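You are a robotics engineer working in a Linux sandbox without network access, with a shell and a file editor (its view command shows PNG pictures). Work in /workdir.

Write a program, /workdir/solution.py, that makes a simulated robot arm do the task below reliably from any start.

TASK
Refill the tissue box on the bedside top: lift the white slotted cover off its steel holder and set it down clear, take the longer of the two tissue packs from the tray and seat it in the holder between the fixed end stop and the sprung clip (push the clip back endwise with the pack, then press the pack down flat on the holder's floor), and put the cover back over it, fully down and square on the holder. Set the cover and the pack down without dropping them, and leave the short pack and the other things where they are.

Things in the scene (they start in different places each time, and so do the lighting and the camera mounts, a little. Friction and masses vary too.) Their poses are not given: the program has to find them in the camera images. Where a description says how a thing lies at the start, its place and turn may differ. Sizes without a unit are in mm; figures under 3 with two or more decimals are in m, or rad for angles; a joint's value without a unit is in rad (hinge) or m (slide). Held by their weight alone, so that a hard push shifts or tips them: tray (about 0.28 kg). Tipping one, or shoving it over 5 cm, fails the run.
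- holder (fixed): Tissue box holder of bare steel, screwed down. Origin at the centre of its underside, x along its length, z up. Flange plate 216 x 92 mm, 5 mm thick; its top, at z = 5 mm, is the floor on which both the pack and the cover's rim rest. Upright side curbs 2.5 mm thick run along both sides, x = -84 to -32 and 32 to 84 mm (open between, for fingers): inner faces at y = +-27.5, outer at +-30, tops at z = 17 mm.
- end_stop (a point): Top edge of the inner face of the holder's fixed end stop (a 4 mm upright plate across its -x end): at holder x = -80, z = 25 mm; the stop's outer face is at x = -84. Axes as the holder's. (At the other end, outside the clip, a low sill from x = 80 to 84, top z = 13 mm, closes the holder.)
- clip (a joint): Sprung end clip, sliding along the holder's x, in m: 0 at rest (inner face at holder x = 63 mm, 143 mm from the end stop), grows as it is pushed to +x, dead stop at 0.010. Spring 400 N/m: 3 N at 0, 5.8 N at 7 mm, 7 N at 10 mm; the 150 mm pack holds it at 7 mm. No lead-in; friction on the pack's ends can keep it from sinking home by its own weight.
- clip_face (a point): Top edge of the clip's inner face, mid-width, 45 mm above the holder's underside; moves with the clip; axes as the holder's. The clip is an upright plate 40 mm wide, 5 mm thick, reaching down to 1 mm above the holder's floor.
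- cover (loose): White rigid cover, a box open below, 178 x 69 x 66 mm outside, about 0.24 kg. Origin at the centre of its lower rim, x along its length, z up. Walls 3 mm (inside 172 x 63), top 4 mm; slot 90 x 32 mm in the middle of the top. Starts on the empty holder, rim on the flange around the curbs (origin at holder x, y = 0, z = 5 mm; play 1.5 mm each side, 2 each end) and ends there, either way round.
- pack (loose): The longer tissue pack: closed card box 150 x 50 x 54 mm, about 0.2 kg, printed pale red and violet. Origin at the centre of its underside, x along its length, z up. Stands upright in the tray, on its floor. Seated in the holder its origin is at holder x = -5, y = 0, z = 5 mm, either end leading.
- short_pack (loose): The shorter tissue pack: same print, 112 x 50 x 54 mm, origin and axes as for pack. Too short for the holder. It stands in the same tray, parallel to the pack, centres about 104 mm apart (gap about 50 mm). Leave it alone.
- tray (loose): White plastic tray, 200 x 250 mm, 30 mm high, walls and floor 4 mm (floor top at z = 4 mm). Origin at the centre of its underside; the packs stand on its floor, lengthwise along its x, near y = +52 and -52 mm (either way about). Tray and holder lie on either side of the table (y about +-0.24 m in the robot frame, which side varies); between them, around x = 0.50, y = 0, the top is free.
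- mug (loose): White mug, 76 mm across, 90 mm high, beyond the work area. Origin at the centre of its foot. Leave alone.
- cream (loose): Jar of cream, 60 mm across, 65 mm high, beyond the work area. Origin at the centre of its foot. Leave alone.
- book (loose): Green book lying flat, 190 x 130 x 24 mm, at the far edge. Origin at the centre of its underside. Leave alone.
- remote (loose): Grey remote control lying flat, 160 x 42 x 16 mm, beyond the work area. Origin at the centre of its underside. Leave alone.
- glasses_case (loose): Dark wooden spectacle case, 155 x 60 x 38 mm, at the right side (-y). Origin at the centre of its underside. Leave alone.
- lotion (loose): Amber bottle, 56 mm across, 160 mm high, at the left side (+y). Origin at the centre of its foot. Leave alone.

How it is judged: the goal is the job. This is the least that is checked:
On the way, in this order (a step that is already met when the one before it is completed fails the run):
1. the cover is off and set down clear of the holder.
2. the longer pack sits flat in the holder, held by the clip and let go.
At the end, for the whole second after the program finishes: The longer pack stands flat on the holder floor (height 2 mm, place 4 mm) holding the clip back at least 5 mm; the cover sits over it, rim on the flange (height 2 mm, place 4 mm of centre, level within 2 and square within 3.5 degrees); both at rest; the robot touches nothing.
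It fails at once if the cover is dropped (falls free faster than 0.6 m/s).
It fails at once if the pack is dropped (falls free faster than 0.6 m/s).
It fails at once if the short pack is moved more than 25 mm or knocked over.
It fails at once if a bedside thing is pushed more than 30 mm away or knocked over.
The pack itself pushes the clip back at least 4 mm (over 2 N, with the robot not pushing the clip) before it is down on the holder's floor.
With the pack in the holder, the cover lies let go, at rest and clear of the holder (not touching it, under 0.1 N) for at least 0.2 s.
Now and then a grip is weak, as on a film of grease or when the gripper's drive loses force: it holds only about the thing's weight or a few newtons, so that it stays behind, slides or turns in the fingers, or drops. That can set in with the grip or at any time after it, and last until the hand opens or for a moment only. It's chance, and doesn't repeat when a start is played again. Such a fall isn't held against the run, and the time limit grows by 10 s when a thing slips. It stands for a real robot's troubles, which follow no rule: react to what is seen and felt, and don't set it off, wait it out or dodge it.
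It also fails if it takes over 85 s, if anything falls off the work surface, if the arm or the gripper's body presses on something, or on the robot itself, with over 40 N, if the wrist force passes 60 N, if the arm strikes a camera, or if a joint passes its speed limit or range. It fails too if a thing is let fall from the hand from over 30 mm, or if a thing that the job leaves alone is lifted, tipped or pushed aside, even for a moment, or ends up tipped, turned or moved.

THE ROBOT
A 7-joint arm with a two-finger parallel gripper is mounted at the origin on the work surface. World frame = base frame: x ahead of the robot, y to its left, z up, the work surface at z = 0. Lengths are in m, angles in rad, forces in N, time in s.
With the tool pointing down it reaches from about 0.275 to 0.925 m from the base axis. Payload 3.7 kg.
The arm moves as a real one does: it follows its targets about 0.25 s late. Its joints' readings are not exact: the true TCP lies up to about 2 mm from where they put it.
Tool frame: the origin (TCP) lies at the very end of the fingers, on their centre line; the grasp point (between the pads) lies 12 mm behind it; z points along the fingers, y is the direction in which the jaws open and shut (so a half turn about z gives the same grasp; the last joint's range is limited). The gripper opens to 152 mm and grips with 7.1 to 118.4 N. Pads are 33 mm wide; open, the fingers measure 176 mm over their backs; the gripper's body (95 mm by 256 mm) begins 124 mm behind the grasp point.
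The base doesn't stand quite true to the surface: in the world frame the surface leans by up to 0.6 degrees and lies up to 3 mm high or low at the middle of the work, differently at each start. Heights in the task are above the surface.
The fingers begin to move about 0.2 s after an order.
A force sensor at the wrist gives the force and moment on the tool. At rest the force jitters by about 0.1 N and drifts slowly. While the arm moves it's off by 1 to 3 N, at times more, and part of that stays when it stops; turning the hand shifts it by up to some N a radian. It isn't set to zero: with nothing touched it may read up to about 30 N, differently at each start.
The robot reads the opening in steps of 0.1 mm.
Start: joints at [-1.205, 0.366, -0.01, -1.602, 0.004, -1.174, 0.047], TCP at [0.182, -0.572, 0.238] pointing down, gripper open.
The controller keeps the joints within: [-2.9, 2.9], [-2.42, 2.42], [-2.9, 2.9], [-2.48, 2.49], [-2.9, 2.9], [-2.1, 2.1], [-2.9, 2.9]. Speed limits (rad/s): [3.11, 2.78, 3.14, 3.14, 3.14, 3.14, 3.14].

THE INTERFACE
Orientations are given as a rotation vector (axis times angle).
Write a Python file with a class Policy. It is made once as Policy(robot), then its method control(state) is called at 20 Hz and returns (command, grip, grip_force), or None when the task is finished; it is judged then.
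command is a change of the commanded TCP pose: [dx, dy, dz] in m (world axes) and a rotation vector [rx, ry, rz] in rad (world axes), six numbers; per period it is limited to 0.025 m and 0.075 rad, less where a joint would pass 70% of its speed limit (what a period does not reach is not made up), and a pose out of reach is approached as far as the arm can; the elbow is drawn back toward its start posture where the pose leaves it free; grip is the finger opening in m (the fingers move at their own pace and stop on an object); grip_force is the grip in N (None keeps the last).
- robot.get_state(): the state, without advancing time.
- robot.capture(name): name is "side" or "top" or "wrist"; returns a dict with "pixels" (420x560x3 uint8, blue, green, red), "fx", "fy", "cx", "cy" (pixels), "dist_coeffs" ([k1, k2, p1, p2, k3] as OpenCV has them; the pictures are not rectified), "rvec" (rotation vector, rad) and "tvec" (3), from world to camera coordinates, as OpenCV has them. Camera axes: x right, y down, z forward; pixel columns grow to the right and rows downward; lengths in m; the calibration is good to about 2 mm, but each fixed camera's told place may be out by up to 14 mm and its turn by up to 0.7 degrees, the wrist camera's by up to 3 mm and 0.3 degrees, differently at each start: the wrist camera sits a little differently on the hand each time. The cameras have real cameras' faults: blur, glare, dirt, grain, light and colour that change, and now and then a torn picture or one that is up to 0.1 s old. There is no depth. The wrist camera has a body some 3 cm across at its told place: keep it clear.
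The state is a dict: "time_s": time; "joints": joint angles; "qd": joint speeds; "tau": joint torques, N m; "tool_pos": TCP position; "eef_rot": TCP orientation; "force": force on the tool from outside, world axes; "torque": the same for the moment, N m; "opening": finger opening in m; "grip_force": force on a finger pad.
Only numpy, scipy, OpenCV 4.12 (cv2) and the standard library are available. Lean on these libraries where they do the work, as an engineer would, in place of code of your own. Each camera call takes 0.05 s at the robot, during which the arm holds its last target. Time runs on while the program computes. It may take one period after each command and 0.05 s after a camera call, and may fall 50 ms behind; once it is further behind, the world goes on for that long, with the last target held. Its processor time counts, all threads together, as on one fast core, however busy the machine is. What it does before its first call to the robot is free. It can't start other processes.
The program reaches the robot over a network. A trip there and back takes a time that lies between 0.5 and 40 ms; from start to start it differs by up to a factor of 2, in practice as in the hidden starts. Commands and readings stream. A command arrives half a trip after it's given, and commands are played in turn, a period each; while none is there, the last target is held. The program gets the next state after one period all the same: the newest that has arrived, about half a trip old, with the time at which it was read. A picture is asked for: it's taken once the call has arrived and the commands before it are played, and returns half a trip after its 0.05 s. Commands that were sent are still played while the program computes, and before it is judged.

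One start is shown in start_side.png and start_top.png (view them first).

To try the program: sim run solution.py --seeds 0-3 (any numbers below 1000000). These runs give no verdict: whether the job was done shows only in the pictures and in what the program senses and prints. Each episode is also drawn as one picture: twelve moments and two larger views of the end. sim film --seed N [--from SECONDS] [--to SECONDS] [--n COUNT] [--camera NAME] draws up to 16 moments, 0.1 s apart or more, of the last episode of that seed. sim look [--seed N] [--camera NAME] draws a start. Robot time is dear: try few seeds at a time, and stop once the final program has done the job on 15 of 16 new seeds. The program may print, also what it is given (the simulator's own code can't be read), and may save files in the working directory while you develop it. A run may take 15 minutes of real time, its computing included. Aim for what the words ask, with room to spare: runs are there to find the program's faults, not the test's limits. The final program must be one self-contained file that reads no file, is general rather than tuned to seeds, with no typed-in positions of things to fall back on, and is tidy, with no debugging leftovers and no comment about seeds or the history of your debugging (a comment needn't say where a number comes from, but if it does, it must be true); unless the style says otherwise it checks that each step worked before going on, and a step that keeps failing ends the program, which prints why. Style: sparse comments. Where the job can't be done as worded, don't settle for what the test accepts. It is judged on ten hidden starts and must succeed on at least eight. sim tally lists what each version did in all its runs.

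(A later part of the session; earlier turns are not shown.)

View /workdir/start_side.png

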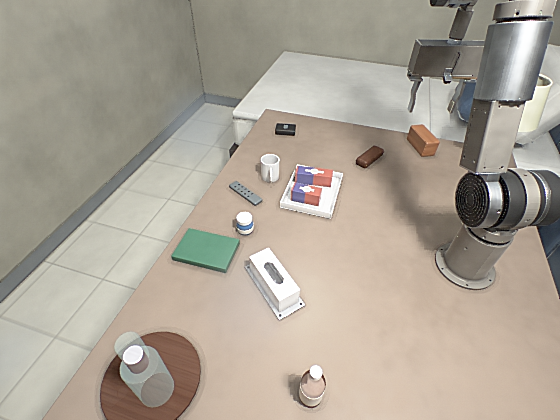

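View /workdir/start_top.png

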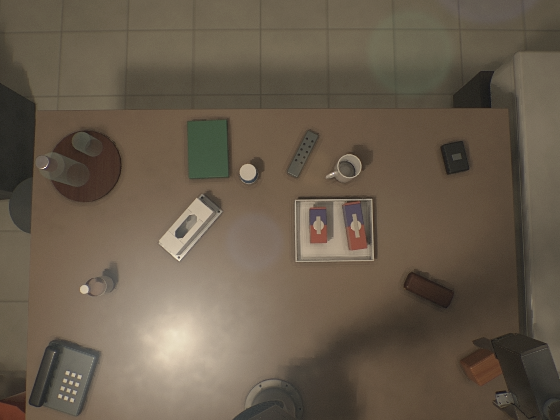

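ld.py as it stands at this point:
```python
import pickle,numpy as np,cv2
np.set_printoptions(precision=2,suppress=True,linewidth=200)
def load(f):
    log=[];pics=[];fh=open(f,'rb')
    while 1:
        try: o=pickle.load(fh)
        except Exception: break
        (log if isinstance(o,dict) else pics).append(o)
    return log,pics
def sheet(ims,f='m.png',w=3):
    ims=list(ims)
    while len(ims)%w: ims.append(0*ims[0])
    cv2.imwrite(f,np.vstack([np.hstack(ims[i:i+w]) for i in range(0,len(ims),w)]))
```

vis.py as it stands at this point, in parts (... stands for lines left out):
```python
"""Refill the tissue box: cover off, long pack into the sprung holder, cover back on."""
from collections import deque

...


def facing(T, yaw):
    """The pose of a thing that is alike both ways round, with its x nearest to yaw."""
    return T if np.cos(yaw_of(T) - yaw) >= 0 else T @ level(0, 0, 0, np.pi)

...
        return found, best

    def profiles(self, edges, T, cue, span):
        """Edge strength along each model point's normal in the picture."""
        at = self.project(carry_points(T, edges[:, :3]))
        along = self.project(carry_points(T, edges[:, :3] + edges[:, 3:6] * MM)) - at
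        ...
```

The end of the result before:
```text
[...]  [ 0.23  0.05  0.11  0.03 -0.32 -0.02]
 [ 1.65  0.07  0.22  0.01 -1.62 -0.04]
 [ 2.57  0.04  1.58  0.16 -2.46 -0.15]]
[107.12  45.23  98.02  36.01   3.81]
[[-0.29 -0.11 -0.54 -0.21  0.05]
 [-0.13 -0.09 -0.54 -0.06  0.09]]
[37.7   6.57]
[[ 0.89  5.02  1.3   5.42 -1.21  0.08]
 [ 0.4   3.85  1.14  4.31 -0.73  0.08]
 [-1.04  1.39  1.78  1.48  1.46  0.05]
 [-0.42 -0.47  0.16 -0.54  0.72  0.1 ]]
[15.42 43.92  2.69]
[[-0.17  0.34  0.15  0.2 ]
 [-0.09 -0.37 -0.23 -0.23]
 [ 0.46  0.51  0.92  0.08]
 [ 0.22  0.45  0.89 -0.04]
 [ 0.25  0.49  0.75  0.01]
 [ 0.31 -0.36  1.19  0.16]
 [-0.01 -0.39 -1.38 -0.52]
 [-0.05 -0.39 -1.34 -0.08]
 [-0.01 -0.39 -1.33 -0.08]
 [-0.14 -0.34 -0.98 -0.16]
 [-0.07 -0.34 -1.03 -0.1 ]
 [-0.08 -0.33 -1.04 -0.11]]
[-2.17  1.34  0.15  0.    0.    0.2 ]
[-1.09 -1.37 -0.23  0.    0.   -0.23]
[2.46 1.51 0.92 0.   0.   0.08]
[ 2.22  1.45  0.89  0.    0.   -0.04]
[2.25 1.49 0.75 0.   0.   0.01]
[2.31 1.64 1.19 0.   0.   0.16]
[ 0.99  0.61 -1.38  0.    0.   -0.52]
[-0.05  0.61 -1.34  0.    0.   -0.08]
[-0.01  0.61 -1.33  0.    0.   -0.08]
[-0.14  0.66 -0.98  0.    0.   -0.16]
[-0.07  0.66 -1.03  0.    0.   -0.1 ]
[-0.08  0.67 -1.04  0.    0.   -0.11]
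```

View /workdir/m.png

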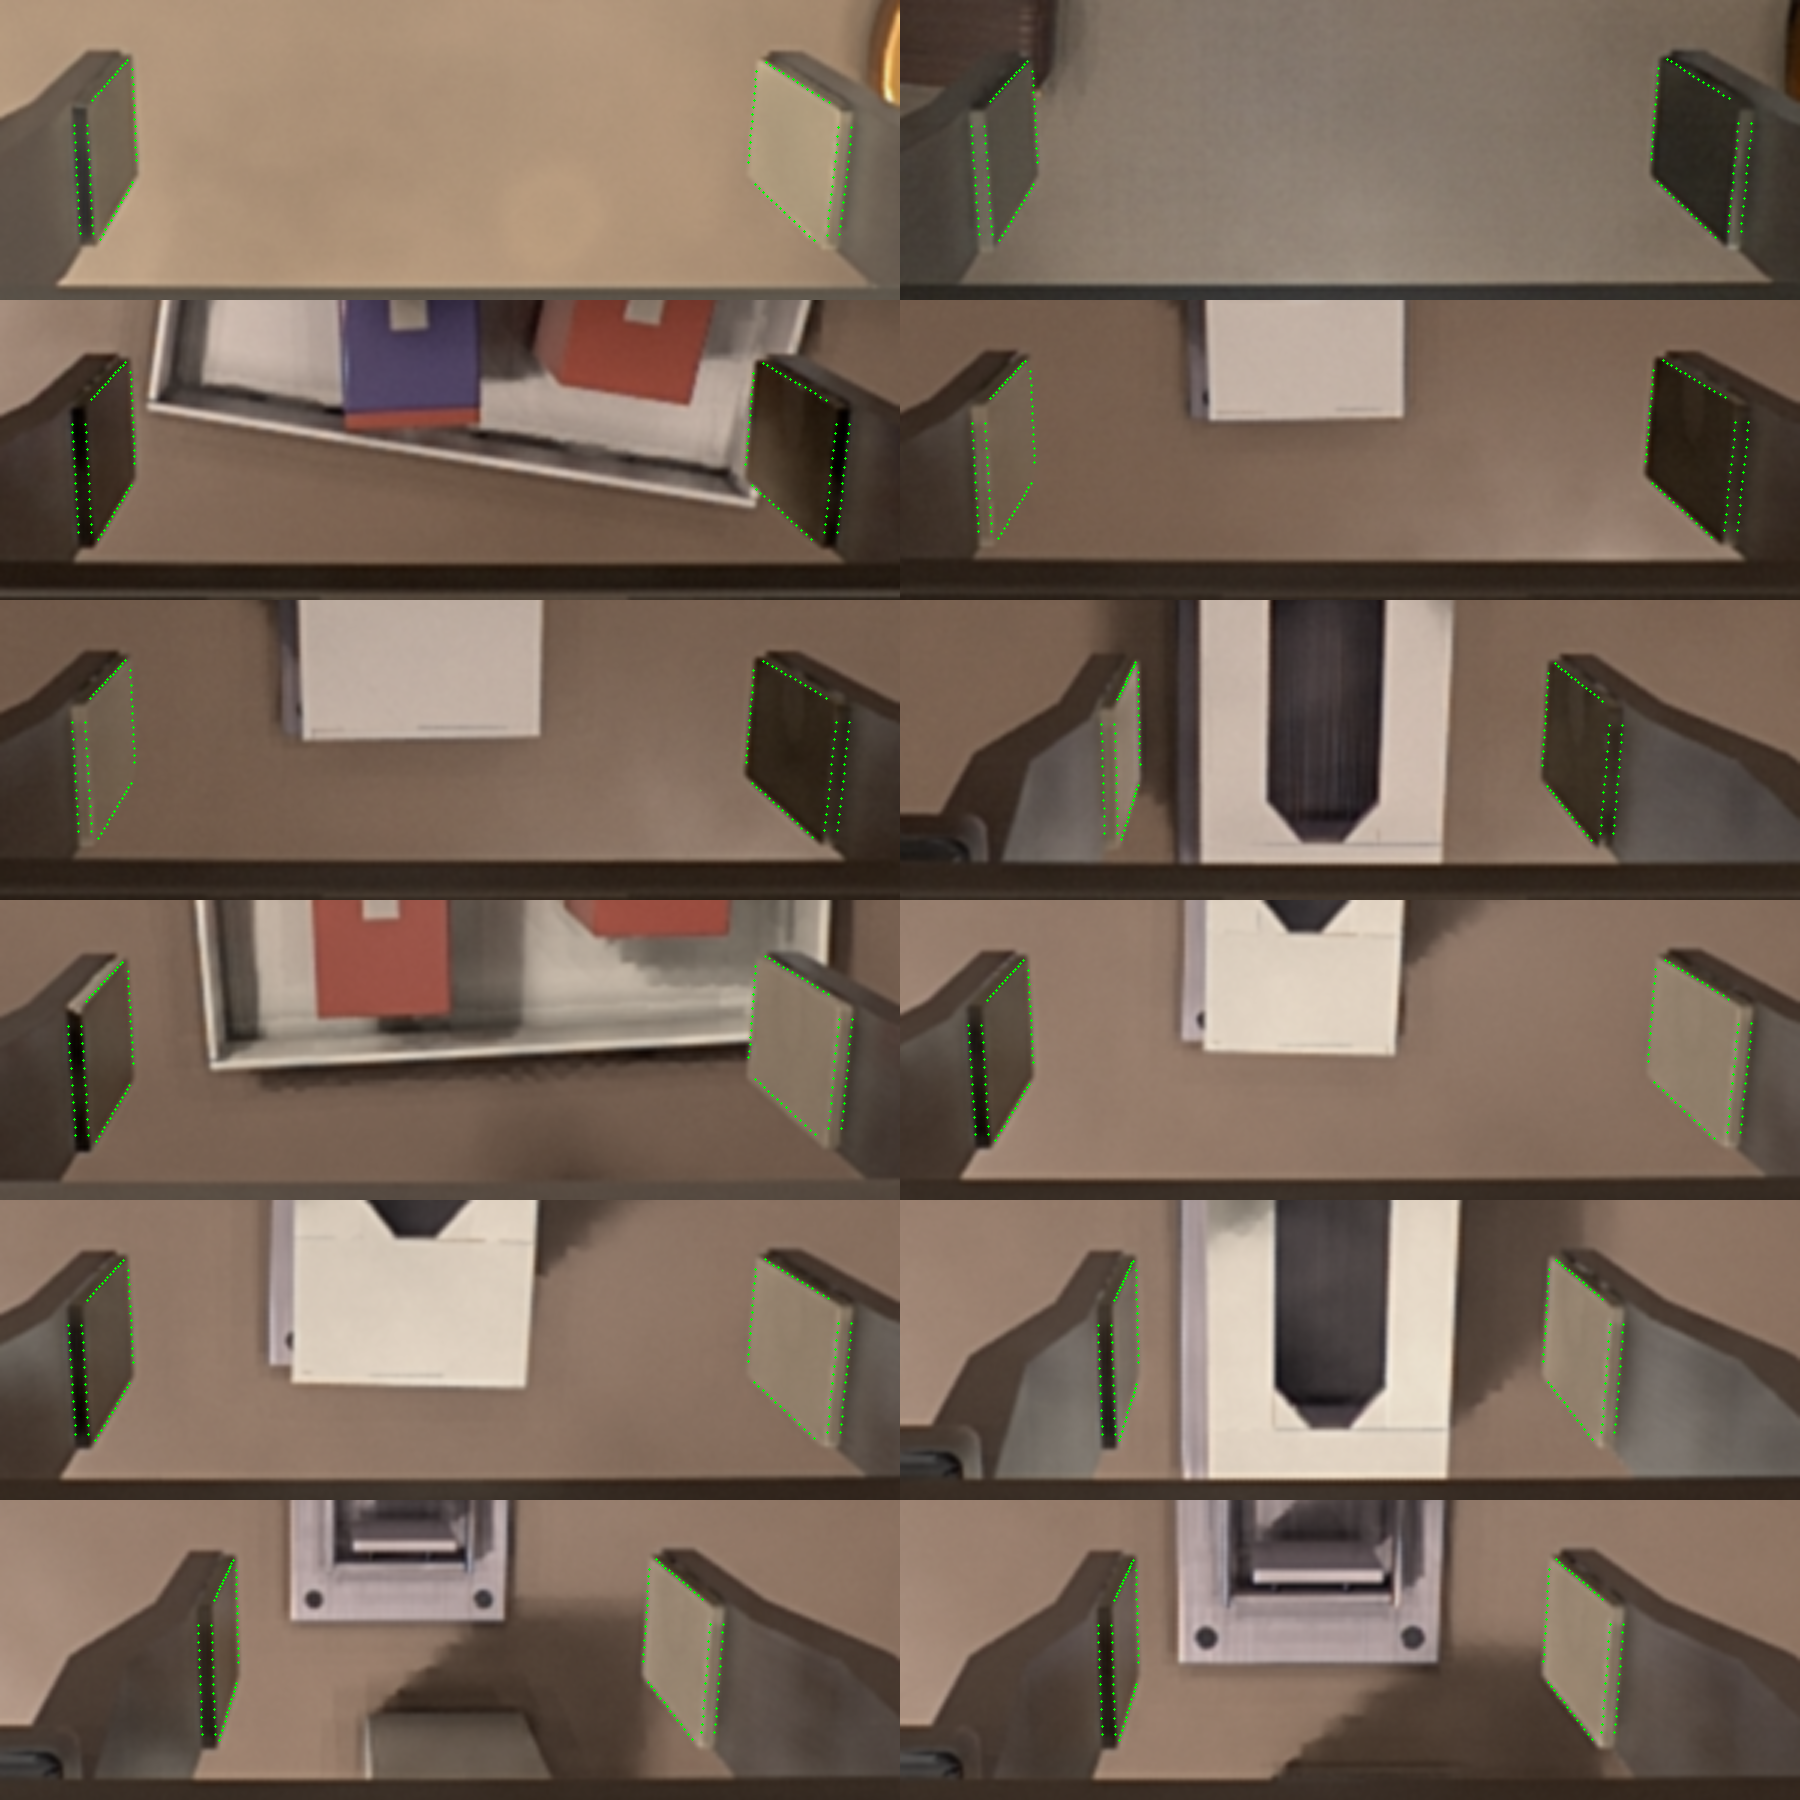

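```bash
cd /workdir; cat > solution.py <<'E'
"""Refill the tissue box: cover off, long pack into the sprung holder, cover back on."""
from collections import deque
from copy import copy
from itertools import product

import cv2
import numpy as np
from numpy.linalg import inv, norm
from scipy.spatial.transform import Rotation

MM = 1e-3
DEG = np.pi / 180
PERIOD = 0.05
TRIES = 4

# The arm is all but rigid. A light grip lets a thing slide in the pads, which caps contact forces.
TOUCH_GRIP, PUSH_GRIP, CARRY_GRIP = 9.0, 13.0, 17.0
CONTACT_FORCE = 9.0

FREE_CENTRE = np.array([0.50, 0.0, 0.0])
FLOOR, CURB_TOP, STOP_TOP, CLIP_TOP = 5 * MM, 17 * MM, 25 * MM, 45 * MM
SEATED_X = -5 * MM
CARRY_HEIGHT = 80 * MM
BODY_ROW = 280  # the gripper's body hides the wrist picture below this row


class Failure(Exception):
    pass


class Lost(Exception):
    pass


def pose(x=0.0, y=0.0, z=0.0, turn=(0, 0, 0)):
    T = np.eye(4)
    T[:3, :3] = cv2.Rodrigues(np.array(turn, float))[0]
    T[:3, 3] = x, y, z
    return T


def level(x, y, z, yaw):
    return pose(x, y, z, (0, 0, yaw))


def transform(T, points):
    return points @ T[:3, :3].T + T[:3, 3]


def turn_between(A, B):
    return Rotation.from_matrix(B[:3, :3] @ A[:3, :3].T).as_rotvec()


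def yaw_of(T):
    return np.arctan2(T[1, 0], T[0, 0])


def bearing_of(T):
    return np.arctan2(T[1, 3], T[0, 3])


def tilt_of(T):
    return np.arccos(min(1.0, abs(T[2, 2])))


def at_height(T, z):
    return pose(z=z - T[2, 3]) @ T


def facing(T, yaw):
    """The pose of a thing that is alike both ways round, with its x nearest to yaw."""
    return T if np.cos(yaw_of(T) - yaw) >= 0 else T @ level(0, 0, 0, np.pi)


def gap_to(T, size, points):
    """Distance in plan from points to a rectangle, negative inside it."""
    beyond = abs(transform(inv(T), points)[..., :2]) - np.array(size[:2]) / 2
    return norm(np.maximum(beyond, 0), axis=-1) + np.minimum(beyond.max(-1), 0)


# An edge model has rows (point, direction, sign). Sign +1: the thing's cue is
# stronger to the left of the edge, -1: to the right, 0: unknown. Sizes in mm.
def edge(a, b, sign=0):
    a, b = np.array(a, float), np.array(b, float)
    length = norm(b - a)
    along = (b - a) / length
    return np.array([[*(a + s * along) * MM, *along, sign] for s in np.linspace(2, length - 2, int(length / 2.5))])


def loop(corners, sign=0):
    return np.vstack([edge(a, b, sign) for a, b in zip(corners, corners[1:] + corners[:1])])


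def rectangle(x, y, z, sign=0):
    return loop([(x, -y, z), (x, y, z), (-x, y, z), (-x, -y, z)], sign)


def dark_disc(x, y, z, r):
    return np.array([[(x + r * np.cos(a)) * MM, (y + r * np.sin(a)) * MM, z * MM, -np.sin(a), np.cos(a), 0, -1]
                     for a in np.arange(0, 360, 15) * DEG])


def pad_edges(opening):
    parts = []
    for y in opening / MM * np.array([-0.5, 0.5]):
        back = y + 2.7 * np.sign(y)
        parts += [loop([(15.4, y, 0), (-15.4, y, 0), (-15.4, y, -44), (15.4, y, -44)]),
                  edge((15.4, back, -44), (-15.4, back, -44))]
    return np.vstack(parts)


def whiteness(image):
    return np.minimum(image[..., 0], image[..., 1])


def chroma(image):
    log = np.log(image + 8)
    return log[..., ::2] - log[..., 1:2]


def magenta(image):
    return chroma(image).sum(-1)


def cover_print(x, y):
    x, y = abs(x), abs(y)
    slot = (x < 45) & (y < 16) & (x + y < 49)
    return np.where(slot, 0.0, np.where((x < 89) & (y < 34.5), 1.0, 0.3))


def tray_print(x, y):
    x, y = abs(x), abs(y)
    packs = (x < 66) & (abs(y - 52) < 27)
    return np.select([packs, (x < 94) & (y < 119), (x < 100) & (y < 125)], [0.3, 0.8, 1.0], 0.3)


def pack_print(half):
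    def paint(x, y):
        label = (np.hypot(x, y) < 16) | ((abs(x) < half / 2) & (abs(y) < 6.5))
        inked = (abs(x) < half) & (abs(y) < 25) & ~label
        violet = (x > 0) & (x < 0.92 * half)
        return inked[..., None] * np.where(violet[..., None], [0.75, 0.15], [-0.1, 0.85])
    return paint


class Thing:
    def __init__(self, name, size, paint, shade, edges=None, held_edges=None, cue=None, grip_height=0):
        self.name, self.size, self.paint, self.shade = name, np.array(size) * MM, paint, shade
        self.edges, self.held_edges, self.cue = edges, held_edges, cue
        self.grasp = pose(z=grip_height * MM, turn=(np.pi, 0, 0))
        self.corners = self.size * list(product((-0.5, 0.5), (-0.5, 0.5), (0, 1)))


SLOT = loop([(x, y, 66) for x, y in ((45, -5.4), (45, 5.4), (32.3, 16), (-32.3, 16),
                                     (-45, 5.4), (-45, -5.4), (-32.3, -16), (32.3, -16))], -1)
NEAR_SLOT = SLOT[(SLOT[:, 0] > 32 * MM) | (SLOT[:, 1] > 15 * MM)]  # no wall shows beside these in the hand
COVER_TOP = rectangle(89, 34.5, 66, 1)
STRIP = rectangle(37.5, 6.5, 54.3, -1)
PACK_TOP = np.vstack([rectangle(75, 25, 54, 1), STRIP[abs(STRIP[:, 0]) > 18 * MM]])
SCREWS = np.vstack([dark_disc(x, y, 5.5, 3.9) for x in (-98, 98) for y in (-36, 36)])
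FLANGE = np.vstack([rectangle(107.2, 45.2, 5), SCREWS])
CLIP_AND_ENDS = [edge((x, -18, z), (x, 18, z)) for x, z in ((63, 45), (68, 45), (84, 13), (-80, 25), (-84, 25))]

COVER = Thing("cover", (178, 69, 66), cover_print, whiteness,
              np.vstack([COVER_TOP, SLOT]), np.vstack([COVER_TOP, NEAR_SLOT]), whiteness, 26)
PACK = Thing("pack", (150, 50, 54), pack_print(75), chroma, PACK_TOP, PACK_TOP, magenta, 14)
SHORT_PACK = Thing("short pack", (112, 50, 54), pack_print(56), chroma)
TRAY = Thing("tray", (200, 250, 30), tray_print, whiteness)
HOLDER_SIZE = np.array([216, 92, 5]) * MM


class View:
    """The median of up to three pictures taken from one place."""

    def __init__(self, shots):
        shot = shots[len(shots) // 2]
        first, last = shots[0]["pixels"], shots[-1]["pixels"]
        median = np.clip(shot["pixels"], np.minimum(first, last), np.maximum(first, last))
        self.image = cv2.GaussianBlur(median.astype(np.float32), (0, 0), 0.7)
        self.focal, self.centre = np.array([shot["fx"], shot["fy"]]), np.array([shot["cx"], shot["cy"]])
        self.distortion = np.ravel(shot["dist_coeffs"])
        self.to_camera = pose(*np.ravel(shot["tvec"]), shot["rvec"])
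        self.hidden = np.zeros(self.image.shape[:2], np.uint8)
        self.tool = None

    def from_hand(self):
        """The same view with the tool frame in place of the world."""
        view = copy(self)
        view.to_camera = self.to_camera @ self.tool
        return view

    def project(self, points):
        # cv2.projectPoints also builds Jacobians, which is slow for whole maps.
        p = transform(self.to_camera, points)
        x, y = p[..., 0] / p[..., 2], p[..., 1] / p[..., 2]
        k1, k2, p1, p2, k3 = self.distortion
        r = np.minimum(x * x + y * y, 1.5)
        gain = 1 + r * (k1 + r * (k2 + r * k3))
        bent = np.stack([x * gain + 2 * p1 * x * y + p2 * (r + 2 * x * x),
                         y * gain + 2 * p2 * x * y + p1 * (r + 2 * y * y)], -1)
        return bent * self.focal + self.centre

    def sample(self, pixels):
        pixels = pixels.astype(np.float32)
        seen = cv2.remap(self.hidden, pixels, None, cv2.INTER_NEAREST, borderValue=1) == 0
        return cv2.remap(self.image, pixels, None, cv2.INTER_LINEAR, borderMode=cv2.BORDER_REPLICATE), seen

    def hide(self, points):
        hull = cv2.convexHull(self.project(points).round().astype(np.int32))
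        cv2.fillConvexPoly(self.hidden, hull, 1)
        cv2.polylines(self.hidden, [hull], True, 1, 3)

    def search(self, thing, around, radius, yaws, res=2 * MM, avoid=()):
        """Pose and score of the best match of the thing's top, standing level at the height of `around`."""
        reach = (thing.size[:2] / 2 + 12 * MM) // res + 1
        template = thing.paint(*np.meshgrid(*(np.arange(-n, n + 1) * res / MM for n in reach)))
        template = cv2.GaussianBlur(template.astype(np.float32), (0, 0), 0.7)
        n = int(radius / res + reach.max())
        x, y = np.meshgrid(*[np.arange(-n, n + 1) * res] * 2)
        plan, seen = self.sample(self.project(np.dstack([x, y, 0 * x + thing.size[2]]) + around))
        plan[~seen] = np.median(self.image[:BODY_ROW:8, ::8], (0, 1))
        plan = np.ascontiguousarray(thing.shade(plan))
        plan[::2, ::2] += 0.04 * np.ptp(plan)  # keeps featureless places from matching
        best, found = -1.0, level(*around, 0)
        for yaw in yaws:
            spin = cv2.getRotationMatrix2D((n, n), yaw / DEG, 1)
            turned = cv2.warpAffine(plan, spin, x.shape, borderMode=cv2.BORDER_REPLICATE)
            scores = cv2.matchTemplate(turned, template, cv2.TM_CCOEFF_NORMED)
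            frame, origin = level(*around, yaw), n - reach
            allowed = cv2.circle(np.zeros(scores.shape, np.uint8), origin.astype(int), int(radius / res), 1, -1)
            for place, distance in avoid:
                at = origin + (inv(frame) @ place)[:2, 3] / res
                cv2.circle(allowed, at.astype(int), int(distance / res), 0, -1)
            _, score, _, at = cv2.minMaxLoc(scores, allowed)
            if score > best:
                best, found = score, frame @ pose(*(at - origin) * res)
        return found, best

    def profiles(self, edges, T, cue, span):
        """Edge strength along each model point's normal in the picture."""
        at = self.project(transform(T, edges[:, :3]))
        along = self.project(transform(T, edges[:, :3] + edges[:, 3:6] * MM)) - at
        along /= norm(along, axis=1, keepdims=True)
        left = along[:, ::-1] * [1, -1]
        offsets = np.arange(-span - 0.5, span + 0.6, 0.5)
        line = at[:, None] + offsets[:, None] * left[:, None]
        colours, seen = self.sample(line)
        colours = (colours + sum(self.sample(line + s * along[:, None])[0] for s in (-1, 1))) / 3
        strength = norm(colours[:, 2:] - colours[:, :-2], axis=2)
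        value = cue(colours)
        strength[(value[:, 2:] - value[:, :-2]) * edges[:, 6:] < 0] *= 0.15
        return strength * seen[:, 1:-1], offsets[1:-1], at, left, seen[:, len(offsets) // 2]

    def contrast(self, edges, T, cue=whiteness, span=0.5):
        return np.sqrt(self.profiles(edges, T, cue, span)[0].max(1)).mean()

    def match(self, edges, T, cue, span):
        strength, offsets, at, left, seen = self.profiles(edges, T, cue, span)
        a, b, c = strength[:, :-2], strength[:, 1:-1], strength[:, 2:]
        offsets = offsets[1:-1]
        peaks = b * (b > a) * (b >= c) * (a > 0) * (c > 0)
        pick = np.arange(len(at)), np.argmax(np.sqrt(peaks) * np.exp(-(offsets / span) ** 2), axis=1)
        shift = offsets[pick[1]] + 0.25 * np.clip((c - a)[pick] / np.maximum((2 * b - a - c)[pick], 1e-6), -1, 1)
        return at + shift[:, None] * left, left, np.clip((peaks[pick] - 2) / 10, 0, 1) * seen, seen


def fit(views, edges, cue, guess, doubt, spans=(7, 5, 3, 2.5, 2, 2)):
    """Refine a pose on the pictures' edges; doubt is about the guess's own axes, in mm and degrees.

    Returns the pose and the share found of the lengthwise or the other edges, whichever is less.
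    """
    doubt = np.array(doubt) * np.repeat([MM, DEG], 3)
    pivot = pose(z=edges[:, 2].mean())
    before, after = guess @ pivot, inv(pivot)

    def placed(u):
        return before @ pose(*(u * doubt)[:3], (u * doubt)[3:]) @ after

    def pixels(u):
        points = transform(placed(u), edges[:, :3])
        return np.vstack([view.project(points) for view in views])

    u = np.zeros(6)
    for span in spans:
        matches = [view.match(edges, placed(u), cue, span) for view in views]
        target, normal, weight, seen = map(np.concatenate, zip(*matches))
        now = pixels(u)
        slope = np.stack([((pixels(u + d) - now) * normal).sum(1) / 0.01 for d in 0.01 * np.eye(6)], 1)
        miss = ((target - now) * normal).sum(1)
        for _ in range(4):
            w = weight / (1 + (miss / (0.1 * span ** 2)) ** 2)
            step = np.linalg.solve(slope.T * w @ slope + np.eye(6), slope.T @ (w * miss) - u)
            u, miss = u + step, miss - slope @ step
    found = (abs(miss) < 1) & (weight > 0.15)
    lengthwise = np.tile(abs(edges[:, 3]) > 0.8, len(views))
    return placed(u), min(found[part & seen].sum() / max((part & seen).sum(), 12)
                          for part in (lengthwise, ~lengthwise))


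def find_packs(view, around, radius, yaws, res):
    """Poses of the long and the short pack, and the long one's score."""
    options = []
    for first, second in ((PACK, SHORT_PACK), (SHORT_PACK, PACK)):
        found = {first: view.search(first, around, radius, yaws, res)}
        found[second] = view.search(second, around, radius, yaws, res, [(found[first][0], 60 * MM)])
        options.append(found)
    found = max(options, key=lambda f: f[PACK][1] + f[SHORT_PACK][1])
    return found[PACK][0], found[SHORT_PACK][0], found[PACK][1]


def fan(T, width, step, both_ways=False):
    return [yaw_of(T) + (a + b) * DEG for a in np.arange(-width, width + 0.1, step) for b in (0, 180)[:1 + both_ways]]


def measure_in_hand(view, thing, expected):
    """The held thing's pose in the tool frame, or None. The pads leave it free only in x, z and pitch."""
    views, edges = [view.from_hand()], thing.held_edges
    loose = (8, 1, 8, 0.01, 8, 0.5)
    T, share = fit(views, edges, thing.cue, expected, loose)
    if share < 0.7:
        starts = [pose(x * MM, 0, z * MM, (0, pitch * DEG, 0)) @ expected
                  for x, z, pitch in product(range(-18, 19, 6), range(-12, 37, 8), range(-24, 25, 8))]
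        starts.sort(key=lambda S: -views[0].contrast(edges[::3], S, thing.cue, 4))
        T, share = max([(T, share)] + [fit(views, edges, thing.cue, S, loose) for S in starts[:6]],
                       key=lambda result: result[1])
    if share < 0.5:
        return None
    if abs(turn_between(expected, T)[1]) < 1.5 * DEG:
        T = pose(*(T - expected)[:3, 3]) @ expected
        T, _ = fit(views, edges, thing.cue, T, (3, 1, 3, 0.01, 0.01, 0.5), (4, 3, 2, 2))
    return T


class Policy:
    def __init__(self, robot):
        cv2.setNumThreads(1)
        self.robot = robot
        self.steps = self.refill()
        self.state = self.goal = self.sent = self.home = None
        self.tools, self.goals, self.wrenches = deque(maxlen=4), deque(maxlen=7), deque(maxlen=12)
        self.opening, self.squeeze = 0.152, TOUCH_GRIP
        self.trim = np.zeros(2)
        self.told_mount = self.mount = None
        self.where = {}
        self.holder = self.clip_side = self.seated_view = None
        self.held = self.in_hand = None

    def control(self, state):
        self.state = state
        self.tools.append(pose(*state["tool_pos"], state["eef_rot"]))
        self.wrenches.append(np.r_[state["force"], state["torque"]])
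        if self.goal is None:
            self.goal = self.sent = self.home = self.tool
        try:
            next(self.steps)
        except StopIteration:
            return None
        except Failure as reason:
            self.say(f"giving up: {reason}")
            return None
        self.goals.append(self.goal)
        target = pose(*self.trim) @ self.goal
        command = np.r_[(target - self.sent)[:3, 3], turn_between(self.sent, target)]
        self.sent = target
        return command, self.opening, self.squeeze

    def say(self, text):
        print(f"{self.state['time_s']:5.1f} s  {text}")

    @property
    def tool(self):
        return self.tools[-1]

    # Motion

    def tick(self, fine=False):
        """Let a period pass. Fine mode doubles sideways errors, so that stuck joints break free sooner."""
        error = np.clip((self.goals[0] - self.tool)[:2, 3], -1.2 * MM, 1.2 * MM) if fine else 0
        self.trim = 0.75 * self.trim + 0.25 * error
        yield
        if self.held and self.state["opening"] < self.held.size[1] - 6 * MM:
            raise Lost

    def move(self, target, speed=0.42, ramp=0.3, fine=False):
        start = self.goal
        shift, turn = (target - start)[:3, 3], turn_between(start, target)
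        nearest = min(0.33, norm(start[:2, 3]), norm(target[:2, 3]))
        wrist_turn = abs(turn[2] - 1.3 * (bearing_of(target) - bearing_of(start)))
        count = int(np.ceil((max(norm(shift) / speed, norm(turn) / 1.35, wrist_turn / 1.8) + ramp) / PERIOD))
        t = (np.arange(count) + 0.5) * PERIOD
        pace = np.minimum(np.minimum(t, t[::-1]), ramp)
        for s in np.cumsum(pace) / pace.sum():
            point = start[:3, 3] + s * shift
            point[:2] *= max(1, nearest / norm(point[:2]))
            self.goal = pose(turn=s * turn) @ start
            self.goal[:3, 3] = point
            yield from self.tick(fine)

    def settle(self, within=3 * MM, speed=8 * MM, timeout=1.5, fine=False):
        for _ in range(int(timeout / PERIOD)):
            error = norm((self.goal - self.tool)[:2 if fine else 3, 3])
            moved = norm((self.tool - self.tools[-3])[:3, 3]) + 0.1 * norm(turn_between(self.tools[-3], self.tool))
            if error < within and moved < speed * 2 * PERIOD:
                return
            yield from self.tick(fine)

    def rise(self, z):
        if self.goal[2, 3] < z - MM:
            yield from self.move(at_height(self.goal, z), 0.25, 0.2)
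            yield from self.settle(20 * MM, 1)

    def rest_wrench(self):
        return np.median(list(self.wrenches)[-5:], axis=0)

    def lower(self, z, rest, speed=12 * MM, fine=False):
        """Sink to z or until something pushes back; returns the wrench felt then, or None."""
        waited = 0
        while waited < 12 and self.tool[2, 3] > z + MM:
            waited += self.goal[2, 3] <= z + 1e-6
            self.goal = at_height(self.goal, max(z, self.goal[2, 3] - speed * PERIOD))
            yield from self.tick(fine)
            if min(self.wrenches[-1][2], self.wrenches[-2][2] + 4) - rest[2] > CONTACT_FORCE:
                self.goal = at_height(self.goal, self.tool[2, 3])
                return self.wrenches[-1] - rest
        return None

    def release(self):
        self.held = None
        self.opening = max(self.state["opening"], PACK.size[1]) + 14 * MM
        for _ in range(30):
            yield from self.tick()
            if self.state["opening"] > self.opening - 5 * MM:
                return
        raise Failure("the fingers do not open")

    # Seeing

    def look(self, camera="wrist", count=3):
        view = View([self.robot.capture(camera) for _ in range(count)])
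        if camera == "wrist" and self.mount is not None:
            self.remount(view)
        return view

    def remount(self, view):
        view.tool = inv(view.to_camera) @ self.told_mount
        view.to_camera = self.mount @ inv(view.tool)
        view.hidden[BODY_ROW:] = 1
        for side in (-1, 1):
            finger = [(x, side * (self.state["opening"] / 2 / MM + y), z)
                      for x in (-17, 17) for y, z in ((0, 0), (12, 0), (0, -45), (35, -110), (10, -110))]
            view.hide(transform(view.tool, np.array(finger) * MM))

    def calibrate(self, views):
        """Correct the wrist camera's told mount by where it sees the finger pads."""
        views = [copy(view) for view in views]
        for view in views:
            view.to_camera = self.told_mount
        pads = pad_edges(self.state["opening"])
        guess = max((pose(x * MM, y * MM) for x, y in product(np.arange(-4.5, 5, 1.5), repeat=2)),
                    key=lambda T: sum(view.contrast(pads, T) for view in views))
        shift, share = fit(views, pads, whiteness, guess, (3, 3, 2, 0.01, 0.01, 0.1), (3, 2.5, 2, 2))
        self.mount = self.told_mount @ shift if share > 0.4 else self.told_mount

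    def survey(self):
        for _ in range(TRIES):
            top = self.look("top")
            around = FREE_CENTRE + [0, 0, FLOOR]
            either, _ = top.search(PACK, around, 0.45, np.arange(0, 360, 15) * DEG, 7 * MM)
            pack, short, pack_score = find_packs(top, either[:3, 3], 0.13, fan(either, 14, 7, True), 4 * MM)
            tray, _ = top.search(TRAY, np.r_[(pack + short)[:2, 3] / 2, 0], 30 * MM, fan(pack, 16, 2), 3 * MM)
            cover, cover_score = top.search(COVER, around, 0.45, np.arange(0, 180, 7.5) * DEG, 5 * MM, [(tray, 0.22)])
            if min(pack_score, cover_score) > 0.5:
                self.where = {PACK: pack, SHORT_PACK: short, TRAY: tray, COVER: cover}
                return
        raise Failure("the top camera does not show both the cover and the packs")

    def view_from_above(self, T, height, ahead=15 * MM, aside=0.0):
        """Bring the wrist camera over T and look."""
        camera = inv(self.told_mount)[:3, 3]
        target = level(*T[:2, 3], height, yaw_of(T)) @ pose(ahead - camera[0], aside + camera[1], turn=(np.pi, 0, 0))
        target[:2, 3] *= max(1, 0.29 / norm(target[:2, 3]))
        yield from self.rise(min(height, 0.105))
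        self.opening = max(self.opening, 0.11)
        yield from self.move(target)
        yield from self.settle(5 * MM)
        return self.look()

    def measure(self, view, thing, guess, radius):
        """Pose of a thing that stands level near the guess, or None."""
        if radius:
            guess, _ = view.search(thing, guess[:3, 3], radius, fan(guess, 9, 3, thing is PACK))
        guess = facing(guess, yaw_of(view.tool))
        T, share = fit([view], thing.edges, thing.cue, guess, (5, 5, 5, 0.01, 0.01, 3))
        leaning, _ = fit([view], thing.edges, thing.cue, T, (5, 5, 5, 0.01, 5, 3), (4, 3, 2))
        return T if share > 0.6 and tilt_of(leaning) < 3 * DEG else None

    def locate(self, thing, radius=15 * MM):
        guess = facing(self.where[thing], yaw_of(self.goal))
        if np.cos(yaw_of(guess) - bearing_of(guess)) < -0.5:
            guess = facing(guess, bearing_of(guess))
        view = yield from self.view_from_above(guess, 0.12)
        T = self.measure(view, thing, guess, 0)
        if T is None:
            T = self.measure(self.look(), thing, guess, radius)
        self.where[thing] = T if T is not None else (yield from self.hunt(thing))
        return self.where[thing]

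    def hunt(self, thing):
        """Find a thing that has fallen and may lean on something, from two viewpoints."""
        yaws = np.arange(0, 360 if thing is PACK else 180, 10) * DEG
        avoid = [(self.where[SHORT_PACK], 35 * MM)]
        guess = level(*self.where[thing][:2, 3], 10 * MM, yaw_of(self.goal))
        for wide in (False, True):
            if wide:
                yield from self.rise(0.2)
                yield from self.move(self.home)
                yield from self.settle(30 * MM, 1)
                guess, _ = self.look("top").search(thing, FREE_CENTRE + [0, 0, FLOOR], 0.45, yaws, 5 * MM, avoid)
            else:
                view = yield from self.view_from_above(guess, 0.2)
                guess, _ = view.search(thing, guess[:3, 3], 0.14, yaws, 4 * MM, avoid)
            guess = facing(guess, (yaw_of(self.holder) + bearing_of(guess)) / 2)
            first = yield from self.view_from_above(guess, 0.16)
            starts = [first.search(thing, np.r_[guess[:2, 3], z * MM], 25 * MM, fan(guess, 9, 3, thing is PACK), 3 * MM)
                      for z in (0, 15, 30)]
            middle = facing(max(starts, key=lambda s: s[1])[0], yaw_of(guess)) @ pose(z=thing.size[2])
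            T, share = max((fit([first], thing.edges, thing.cue,
                                middle @ pose(turn=(0, pitch * DEG, 0)) @ pose(z=-thing.size[2]), (8, 8, 15, 5, 10, 4))
                            for pitch in (0, -10, 10, -20, 20)), key=lambda result: result[1])
            if share > 0.45:
                second = yield from self.view_from_above(T, 0.15, 55 * MM, 22 * MM)
                T, share = fit([first, second], thing.edges, thing.cue, T, (8, 8, 15, 8, 8, 4))
            if share > 0.55:
                top = T @ pose(z=thing.size[2])
                roll, pitch, yaw = Rotation.from_matrix(T[:3, :3]).as_euler("xyz")
                angles = roll * (abs(roll) > 5 * DEG), pitch * (abs(pitch) > 1.2 * DEG), yaw
                top[:3, :3] = Rotation.from_euler("xyz", angles).as_matrix()
                return top @ pose(z=-thing.size[2])
        raise Failure(f"the {thing.name} cannot be found standing upright")

    def measure_holder(self):
        for height in (0.095, 0.12, 0.15):
            view = yield from self.view_from_above(self.holder, height)
            T, share = fit([view], FLANGE, whiteness, self.holder, (3, 3, 1, 0.01, 0.01, 2))
            exact, screws = fit([view], SCREWS, whiteness, T, (1, 1, 0.5, 0.01, 0.01, 0.5), (2.5, 2, 2))
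            if max(share, screws) > 0.6:
                break
        else:
            raise Failure("the holder cannot be made out")
        T = exact if screws > 0.6 else T
        evidence = [sum(view.contrast(line, T @ level(0, 0, 0, yaw)) for line in CLIP_AND_ENDS) for yaw in (0, np.pi)]
        self.clip_side = 1 if evidence[0] > evidence[1] else -1
        # The picture from the first grip was taken where the hand must return to, so the arm's errors cancel.
        close, share = fit([self.seated_view], SCREWS, whiteness, T, (1, 1, 0.01, 0.01, 0.01, 0.01), (3, 2.5, 2, 2))
        self.holder = close if share > 0.6 and norm((close - T)[:3, 3]) < 1.5 * MM else T

    # Planning

    def obstacles(self, thing):
        """Everything near the work but the thing itself, as boxes (pose, size)."""
        tray = self.where[TRAY]
        boxes = [(self.where[other], other.size) for other in (COVER, PACK, SHORT_PACK) if other is not thing]
        boxes.append((self.holder, HOLDER_SIZE))
        for side in (-1, 1):
            boxes += [(tray @ pose(x=side * 0.098), (0.010, 0.256, 0.032)),
                      (tray @ pose(y=side * 0.123), (0.206, 0.010, 0.032)),
                      (self.holder @ pose(x=side * 0.058), (0.052, 0.060, CURB_TOP)),
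                      (self.holder @ pose(x=side * 0.073), (0.022, 0.050, CLIP_TOP))]
        return boxes

    def free_spot(self, thing, start):
        """A place on the free part of the top, near to start and off the pack's way if possible."""
        boxes = self.obstacles(thing) + [(self.where[TRAY], TRAY.size)]
        way = (self.holder - self.where[PACK])[:3, 3]
        lane = level(*(self.holder[:3, 3] - way / 2), np.arctan2(way[1], way[0])), (norm(way), 0.16)
        outline = np.array([(x, y, 0) for x in np.linspace(-0.5, 0.5, 7) for y in (-0.5, 0.5)]
                           + [(0, -0.9, 0), (0, 0.9, 0)]) * thing.size
        places = FREE_CENTRE + list(product(np.arange(-0.14, 0.07, 0.01), np.arange(-0.12, 0.125, 0.01), [0]))
        places[:, 2] = self.holder[2, 3]
        options = []
        for turn in np.arange(-90, 91, 15) * DEG:
            yaw = yaw_of(start) + turn
            points = places[:, None] + transform(level(0, 0, 0, yaw), outline)
            room = np.min([gap_to(*box, points).min(1) for box in boxes], axis=0)
            room = np.minimum(room, FREE_CENTRE[0] + 0.13 - points[..., 0].max(1))
            score = np.minimum(room, 35 * MM) - 0.03 * norm(places - start[:3, 3], axis=1) - 0.003 * abs(turn)
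            if thing is COVER:
                score += 0.15 * np.clip(gap_to(*lane, points).min(1), -0.05, 0.02)
            if np.cos(yaw) > -0.3:
                options.append((score.max(), level(*places[score.argmax()], yaw)))
        return max(options, key=lambda option: option[0])[1]

    def plan_grasp(self, thing):
        """Hand pose and opening at which the fingers come down on nothing."""
        T = self.where[thing]
        _, pitch, yaw = Rotation.from_matrix(T[:3, :3]).as_euler("xyz")
        middle = transform(T, np.array([0, 0, 0.7 * thing.size[2]]))
        T = level(*middle, yaw) @ pose(turn=(0, pitch, 0)) @ pose(z=-0.7 * thing.size[2])
        for along, higher, margin in product((0, 15, -15, 30, -30, 45, -45), (0, 8, 16, 22), (13, 9, 6)):
            hand = T @ pose(along * MM, 0, higher * MM) @ thing.grasp
            inner = thing.size[1] / 2 + margin * MM
            tips = transform(hand, np.array([(x * MM, side * (inner + y * MM), 0) for x, y, side in
                                             product(range(-18, 19, 6), (0, 7, 14), (-1, 1))]))
            if not any(((gap_to(place, size, tips) < 3 * MM) & (tips[:, 2] < place[2, 3] + size[2] + 4 * MM)).any()
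                       for place, size in self.obstacles(thing)):
                return hand, 2 * inner, inv(hand) @ T
        raise Failure(f"there is no room for the fingers beside the {thing.name}")

    # Handling

    def grasp(self, thing):
        hand, self.opening, self.in_hand = self.plan_grasp(thing)
        self.squeeze = TOUCH_GRIP
        yield from self.move(hand @ pose(z=-60 * MM), ramp=0.2)
        yield from self.settle(12 * MM, 1)
        yield from self.move(hand @ pose(z=1.5 * MM), 0.14, 0.2)
        yield from self.settle(3.5 * MM, 30 * MM)
        self.goal = hand @ pose(z=-MM)  # stops the arm creeping down on the thing
        self.opening = 0.0
        for _ in range(20):
            yield from self.tick()
            if self.state["opening"] < thing.size[1] + MM:
                break
        yield from self.tick()
        self.held = thing
        view = self.look()
        if abs(self.state["opening"] - thing.size[1]) > 3 * MM:
            raise Lost
        self.check_hold(view)
        return view

    def check_hold(self, view=None):
        """Update the held thing's pose in the hand; returns whether it has stayed put."""
        seen = measure_in_hand(view or self.look(), self.held, self.in_hand)
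        if seen is None:
            seen = measure_in_hand(self.look(), self.held, self.in_hand)
        if seen is None:
            return False
        steady = norm((seen - self.in_hand)[:3, 3]) < 5 * MM and norm(turn_between(self.in_hand, seen)) < 4 * DEG
        self.in_hand = seen
        return steady and self.state["grip_force"] > 0.6 * TOUCH_GRIP

    def hand_for(self, T):
        return T @ inv(self.in_hand)

    def lift(self):
        top = self.goal[2, 3] + max(CARRY_HEIGHT - (self.goal @ self.in_hand)[2, 3], 55 * MM)
        yield from self.move(pose(z=4 * MM) @ self.goal, 20 * MM, 0.1)
        self.squeeze = CARRY_GRIP
        yield from self.move(at_height(self.goal, top), 0.14, 0.4)
        yield from self.settle(10 * MM, 1)
        return self.check_hold(self.look(count=1))

    def carry(self, T):
        yield from self.move(self.hand_for(at_height(T, CARRY_HEIGHT)), 0.35, 0.35)
        yield from self.settle(6 * MM, 1)

    def set_down(self, T):
        self.squeeze = TOUCH_GRIP
        hand = self.hand_for(T)
        yield from self.move(pose(z=6 * MM) @ hand, 0.12, 0.3)
        yield from self.settle(5 * MM, 1)
        rest = np.min(self.wrenches, axis=0)
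        yield from self.lower(max(hand[2, 3] - 7 * MM, T[2, 3] + 6 * MM), rest, 15 * MM)
        self.where[self.held] = T
        yield from self.release()

    def regrip_at(self, T):
        self.say(f"the {self.held.name} has shifted in the hand; setting it down")
        yield from self.set_down(T)

    def attempt(self, step, thing):
        for _ in range(TRIES):
            try:
                if (yield from step()):
                    return
            except Lost:
                self.say(f"the {thing.name} is not in the hand")
                self.where[thing] = self.tools[0] @ self.in_hand
                self.held = None
                yield from self.move(self.tool, ramp=0.1)
                yield from self.release()
                self.where[thing] = yield from self.hunt(thing)
        raise Failure(f"{step.__name__.replace('_', ' ')} failed {TRIES} times")

    # The job

    def refill(self):
        start = self.look()
        self.told_mount = start.to_camera @ self.tool
        self.survey()
        guess = facing(self.where[COVER], bearing_of(self.where[COVER]) / 2)
        view = yield from self.view_from_above(guess, 0.15)
        self.calibrate([start, view])
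        self.remount(view)
        for _ in range(TRIES):
            cover = self.measure(view, COVER, guess, 45 * MM)
            if cover is not None:
                break
            view = yield from self.view_from_above(guess, self.goal[2, 3] + 20 * MM)
        else:
            raise Failure("the wrist camera does not show the cover")
        self.where[COVER], self.holder = cover, cover @ pose(z=-FLOOR)

        yield from self.attempt(self.removing_the_cover, COVER)
        self.say("the cover is off")
        yield from self.measure_holder()
        yield from self.measure_packs()
        yield from self.attempt(self.seating_the_pack, PACK)
        self.say("the pack is seated")
        yield from self.locate(COVER)
        yield from self.attempt(self.replacing_the_cover, COVER)
        self.say("the cover is back on")

    def measure_packs(self):
        guess = facing(self.where[PACK], bearing_of(self.where[PACK]))
        for height in (0.15, 0.18, 0.21):
            view = yield from self.view_from_above(guess, height)
            pack = self.measure(view, PACK, guess, 45 * MM)
            if pack is not None:
                correction = pose(*(pack - guess)[:3, 3])
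                self.where.update({other: correction @ self.where[other] for other in (SHORT_PACK, TRAY)})
                self.where[PACK] = pack
                return
        raise Failure("the wrist camera does not show the long pack")

    def cover_is_clear(self):
        cover = self.where[COVER]
        rim = transform(cover, COVER.size * list(product(np.linspace(-0.5, 0.5, 15), (-0.5, 0, 0.5), [0])))
        gaps = [gap_to(*box, rim).min() for box in ((self.holder, HOLDER_SIZE), (self.where[TRAY], TRAY.size))]
        return gaps[0] > 18 * MM and gaps[1] > -5 * MM and tilt_of(cover) < 3 * DEG

    def removing_the_cover(self):
        if self.cover_is_clear():
            return True
        spot = self.free_spot(COVER, self.where[COVER])
        view = yield from self.grasp(COVER)
        if self.seated_view is None:
            view.hide(transform(view.tool @ self.in_hand, COVER.corners))
            self.seated_view = view
        yield from self.lift()
        yield from self.carry(spot)
        yield from self.set_down(spot)
        yield from self.locate(COVER)
        return self.cover_is_clear()

    def sits_at(self, thing, x, play):
        T = facing(inv(self.holder) @ self.where[thing], 0)
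        return (abs(T[:3, 3] - [x, 0, FLOOR]) < play).all() and norm(turn_between(np.eye(4), T)) < 2.5 * DEG

    def seating_the_pack(self):
        def place(x, z):
            return self.holder @ pose(self.clip_side * x, 0, z)

        if self.sits_at(PACK, self.clip_side * SEATED_X, 3.5 * MM):
            return True
        origin = self.where[PACK]
        yield from self.grasp(PACK)
        if not (yield from self.lift()):
            yield from self.regrip_at(origin)
        else:
            yield from self.carry(place(-19 * MM, 0))
            if (yield from self.insert_pack(place)):
                self.where[PACK] = place(SEATED_X, FLOOR)
                yield from self.release()
            else:
                spot = self.free_spot(PACK, self.holder)
                yield from self.carry(spot)
                yield from self.regrip_at(spot)
        yield from self.locate(PACK)
        return self.sits_at(PACK, self.clip_side * SEATED_X, 3.5 * MM)

    def insert_pack(self, place):
        """Push the clip back with the pack's lower end, clear over the end stop, then press the pack down."""
        for pushed in (SEATED_X + 1.6 * MM, SEATED_X + 2.4 * MM):
            if not self.check_hold():
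                return False
            self.squeeze = PUSH_GRIP
            yield from self.move(self.hand_for(place(-18 * MM, STOP_TOP + 10 * MM)), 0.07)
            yield from self.settle(3 * MM, 1)
            rest = self.rest_wrench()
            yield from self.move(self.hand_for(place(pushed, STOP_TOP + 5 * MM)), 15 * MM, 0.2, True)
            yield from self.settle(0.6 * MM, 5 * MM, 1.2, True)
            spring = -self.clip_side * (self.rest_wrench() - rest)[:3] @ self.holder[:3, 0]
            if spring > 3.5:
                yield from self.lower(self.hand_for(place(pushed, FLOOR - 4 * MM))[2, 3], rest + [0, 0, 5, 0, 0, 0], fine=True)
                self.check_hold(self.look(count=1))
                if self.is_down():
                    return True
            self.say(f"the pack did not go in (clip force {spring:.1f} N)")
            yield from self.rise(self.hand_for(place(0, STOP_TOP + 10 * MM))[2, 3])
            yield from self.move(self.hand_for(place(-19 * MM, STOP_TOP + 14 * MM)), 30 * MM)
            yield from self.lift()
        return False

    def is_down(self):
        T = inv(self.holder) @ self.tool @ self.in_hand
        return T[2, 3] < FLOOR + 3.5 * MM and tilt_of(T) < 2.5 * DEG

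    def replacing_the_cover(self):
        if self.sits_at(COVER, 0, 3 * MM):
            return True
        origin = self.where[COVER]
        yield from self.grasp(COVER)
        if not (yield from self.lift()):
            yield from self.regrip_at(origin)
        else:
            yield from self.carry(self.holder)
            if (yield from self.lower_cover()):
                self.where[COVER] = self.holder @ pose(z=FLOOR)
                yield from self.release()
            else:
                spot = self.free_spot(COVER, self.holder)
                yield from self.lift()
                yield from self.carry(spot)
                yield from self.regrip_at(spot)
        yield from self.locate(COVER)
        return self.sits_at(COVER, 0, 3 * MM)

    def lower_cover(self):
        nudge = np.zeros(2)
        for _ in range(TRIES):
            self.check_hold()
            self.squeeze = TOUCH_GRIP
            yield from self.move(self.hand_for(self.holder @ pose(*nudge, STOP_TOP + 4 * MM)), 0.06)
            yield from self.settle(0.6 * MM, 20 * MM, 1.2, True)
            felt = yield from self.lower(self.hand_for(self.holder)[2, 3] + FLOOR - 4 * MM, self.rest_wrench(), fine=True)
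            self.check_hold(self.look(count=1))
            if self.is_down():
                return True
            self.say("the cover caught on the holder")
            yield from self.move(pose(z=12 * MM) @ self.goal, 0.05)
            yield from self.settle(4 * MM, 1)
        return False
E
cat > mk.sh <<'E'
#!/bin/bash
# dbg.py = solution.py + logging
cat solution.py dbg_tail.py > dbg.py
E
chmod +x mk.sh
cat > dbg_tail.py <<'E'

import pickle, time, sys
np.set_printoptions(precision=2,suppress=True,linewidth=200)
def show(T): return np.r_[T[:3,3]*1e3,Rotation.from_matrix(T[:3,:3]).as_euler('xyz',degrees=True)]
_P=Policy; _fit=fit; _me=[None]
def fit(views,edges,cue,guess,*a):
    T,s=_fit(views,edges,cue,guess,*a); p=_me[0]; who=sys._getframe(1).f_code.co_name
    rel=inv(p.holder)@T if p.holder is not None and norm((T-p.holder)[:2,3])<.05 else T
    p.note(f'  fit {who} {show(rel)} {s:.2f}'); return T,s
class _Rob:
    def __init__(s,r,p): s.r=r; s.p=p
    def capture(s,n):
        c=s.r.capture(n); pickle.dump((s.p.stack(1),n,c,s.p.state),s.p.fh); return c
class Policy(_P):
    def __init__(s,r):
        n='d/r_%d'%(time.time()*1e6); s.fh=open(n+'.pkl','wb'); s.tx=open(n+'.txt','w'); print(n); _me[0]=s
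        super().__init__(_Rob(r,s))
    def note(s,t): s.tx.write('%5.1f %s\n'%(s.state['time_s'],t)); s.tx.flush()
    def say(s,t): s.note(t); super().say(t)
    def stack(s,live=0):
        o=[]
        if live:
            f=sys._getframe(2)
            while f.f_code.co_name!='control': o.insert(0,f.f_code.co_name); f=f.f_back
        else:
            g=s.steps
            while g is not None: o.append(g.gi_code.co_name); g=g.gi_yieldfrom
        return '/'.join(x for x in o if x not in('refill','attempt','tick'))
    def control(s,st):
        out=super().control(st)
        pickle.dump(dict(st,goal=s.goal,trim=s.trim,at=s.stack(),holder=s.holder,in_hand=s.in_hand,side=s.clip_side,sq=s.squeeze,mount=s.mount,told=s.told_mount,where={k.name:v for k,v in s.where.items()}),s.fh); s.fh.flush()
        return out
E
cat > t3.py <<'E'
from ld import *
from solution import *
import glob,time
T=[pickle.load(open(f,'rb'))['top'][0] for f in sorted(glob.glob('d/probe*'))]+[load(f)[1][0][2] for f in sorted(glob.glob('d/v0*'))]
T+=[dict(T[0],pixels=cv2.imread(f)) for f in ('pics/look_4.png','pics/look_6.png')]
ims=[]
for c in T:
    class R_:
        def capture(s,n): return c
    p=Policy(R_()); t=time.process_time(); p.survey(); t1=time.process_time(); p.holder=facing(p.where[COVER],bearing_of(p.where[COVER])/2); sp=p.free_spot(COVER,p.holder); print(t1-t,time.process_time()-t1, p.plan_grasp(PACK)[1:][0],p.plan_grasp(PACK)[2][:3,3],p.plan_grasp(COVER)[1])
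    v=View([c]); im=c['pixels'].copy()
    for th,W in list(p.where.items())+[(COVER,sp)]:
        cv2.polylines(im,[v.project(transform(W,th.corners[[1,3,7,5]])).round().astype(np.int32)],True,(0,255,255) if th is PACK else (0,255,0))
    ims.append(im)
sheet(ims)
E
python3 t3.py
```

View /workdir/m.png

```text
0.16311549200000008 0.11644572399999986 0.07600000000000001 [ 0.   -0.    0.01] 0.095
0.15719996000000003 0.12406195799999997 0.07600000000000001 [-0.   -0.    0.01] 0.095
0.151767349 0.11772109499999983 0.068 [0.   0.   0.01] 0.095
0.15317681900000002 0.1168401349999999 0.07600000000000001 [0.   0.   0.01] 0.095
0.14549154600000014 0.11520559399999986 0.07600000000000001 [0.   0.   0.01] 0.095
0.15635967000000006 0.12404176799999966 0.07600000000000001 [0.   0.   0.01] 0.095
```

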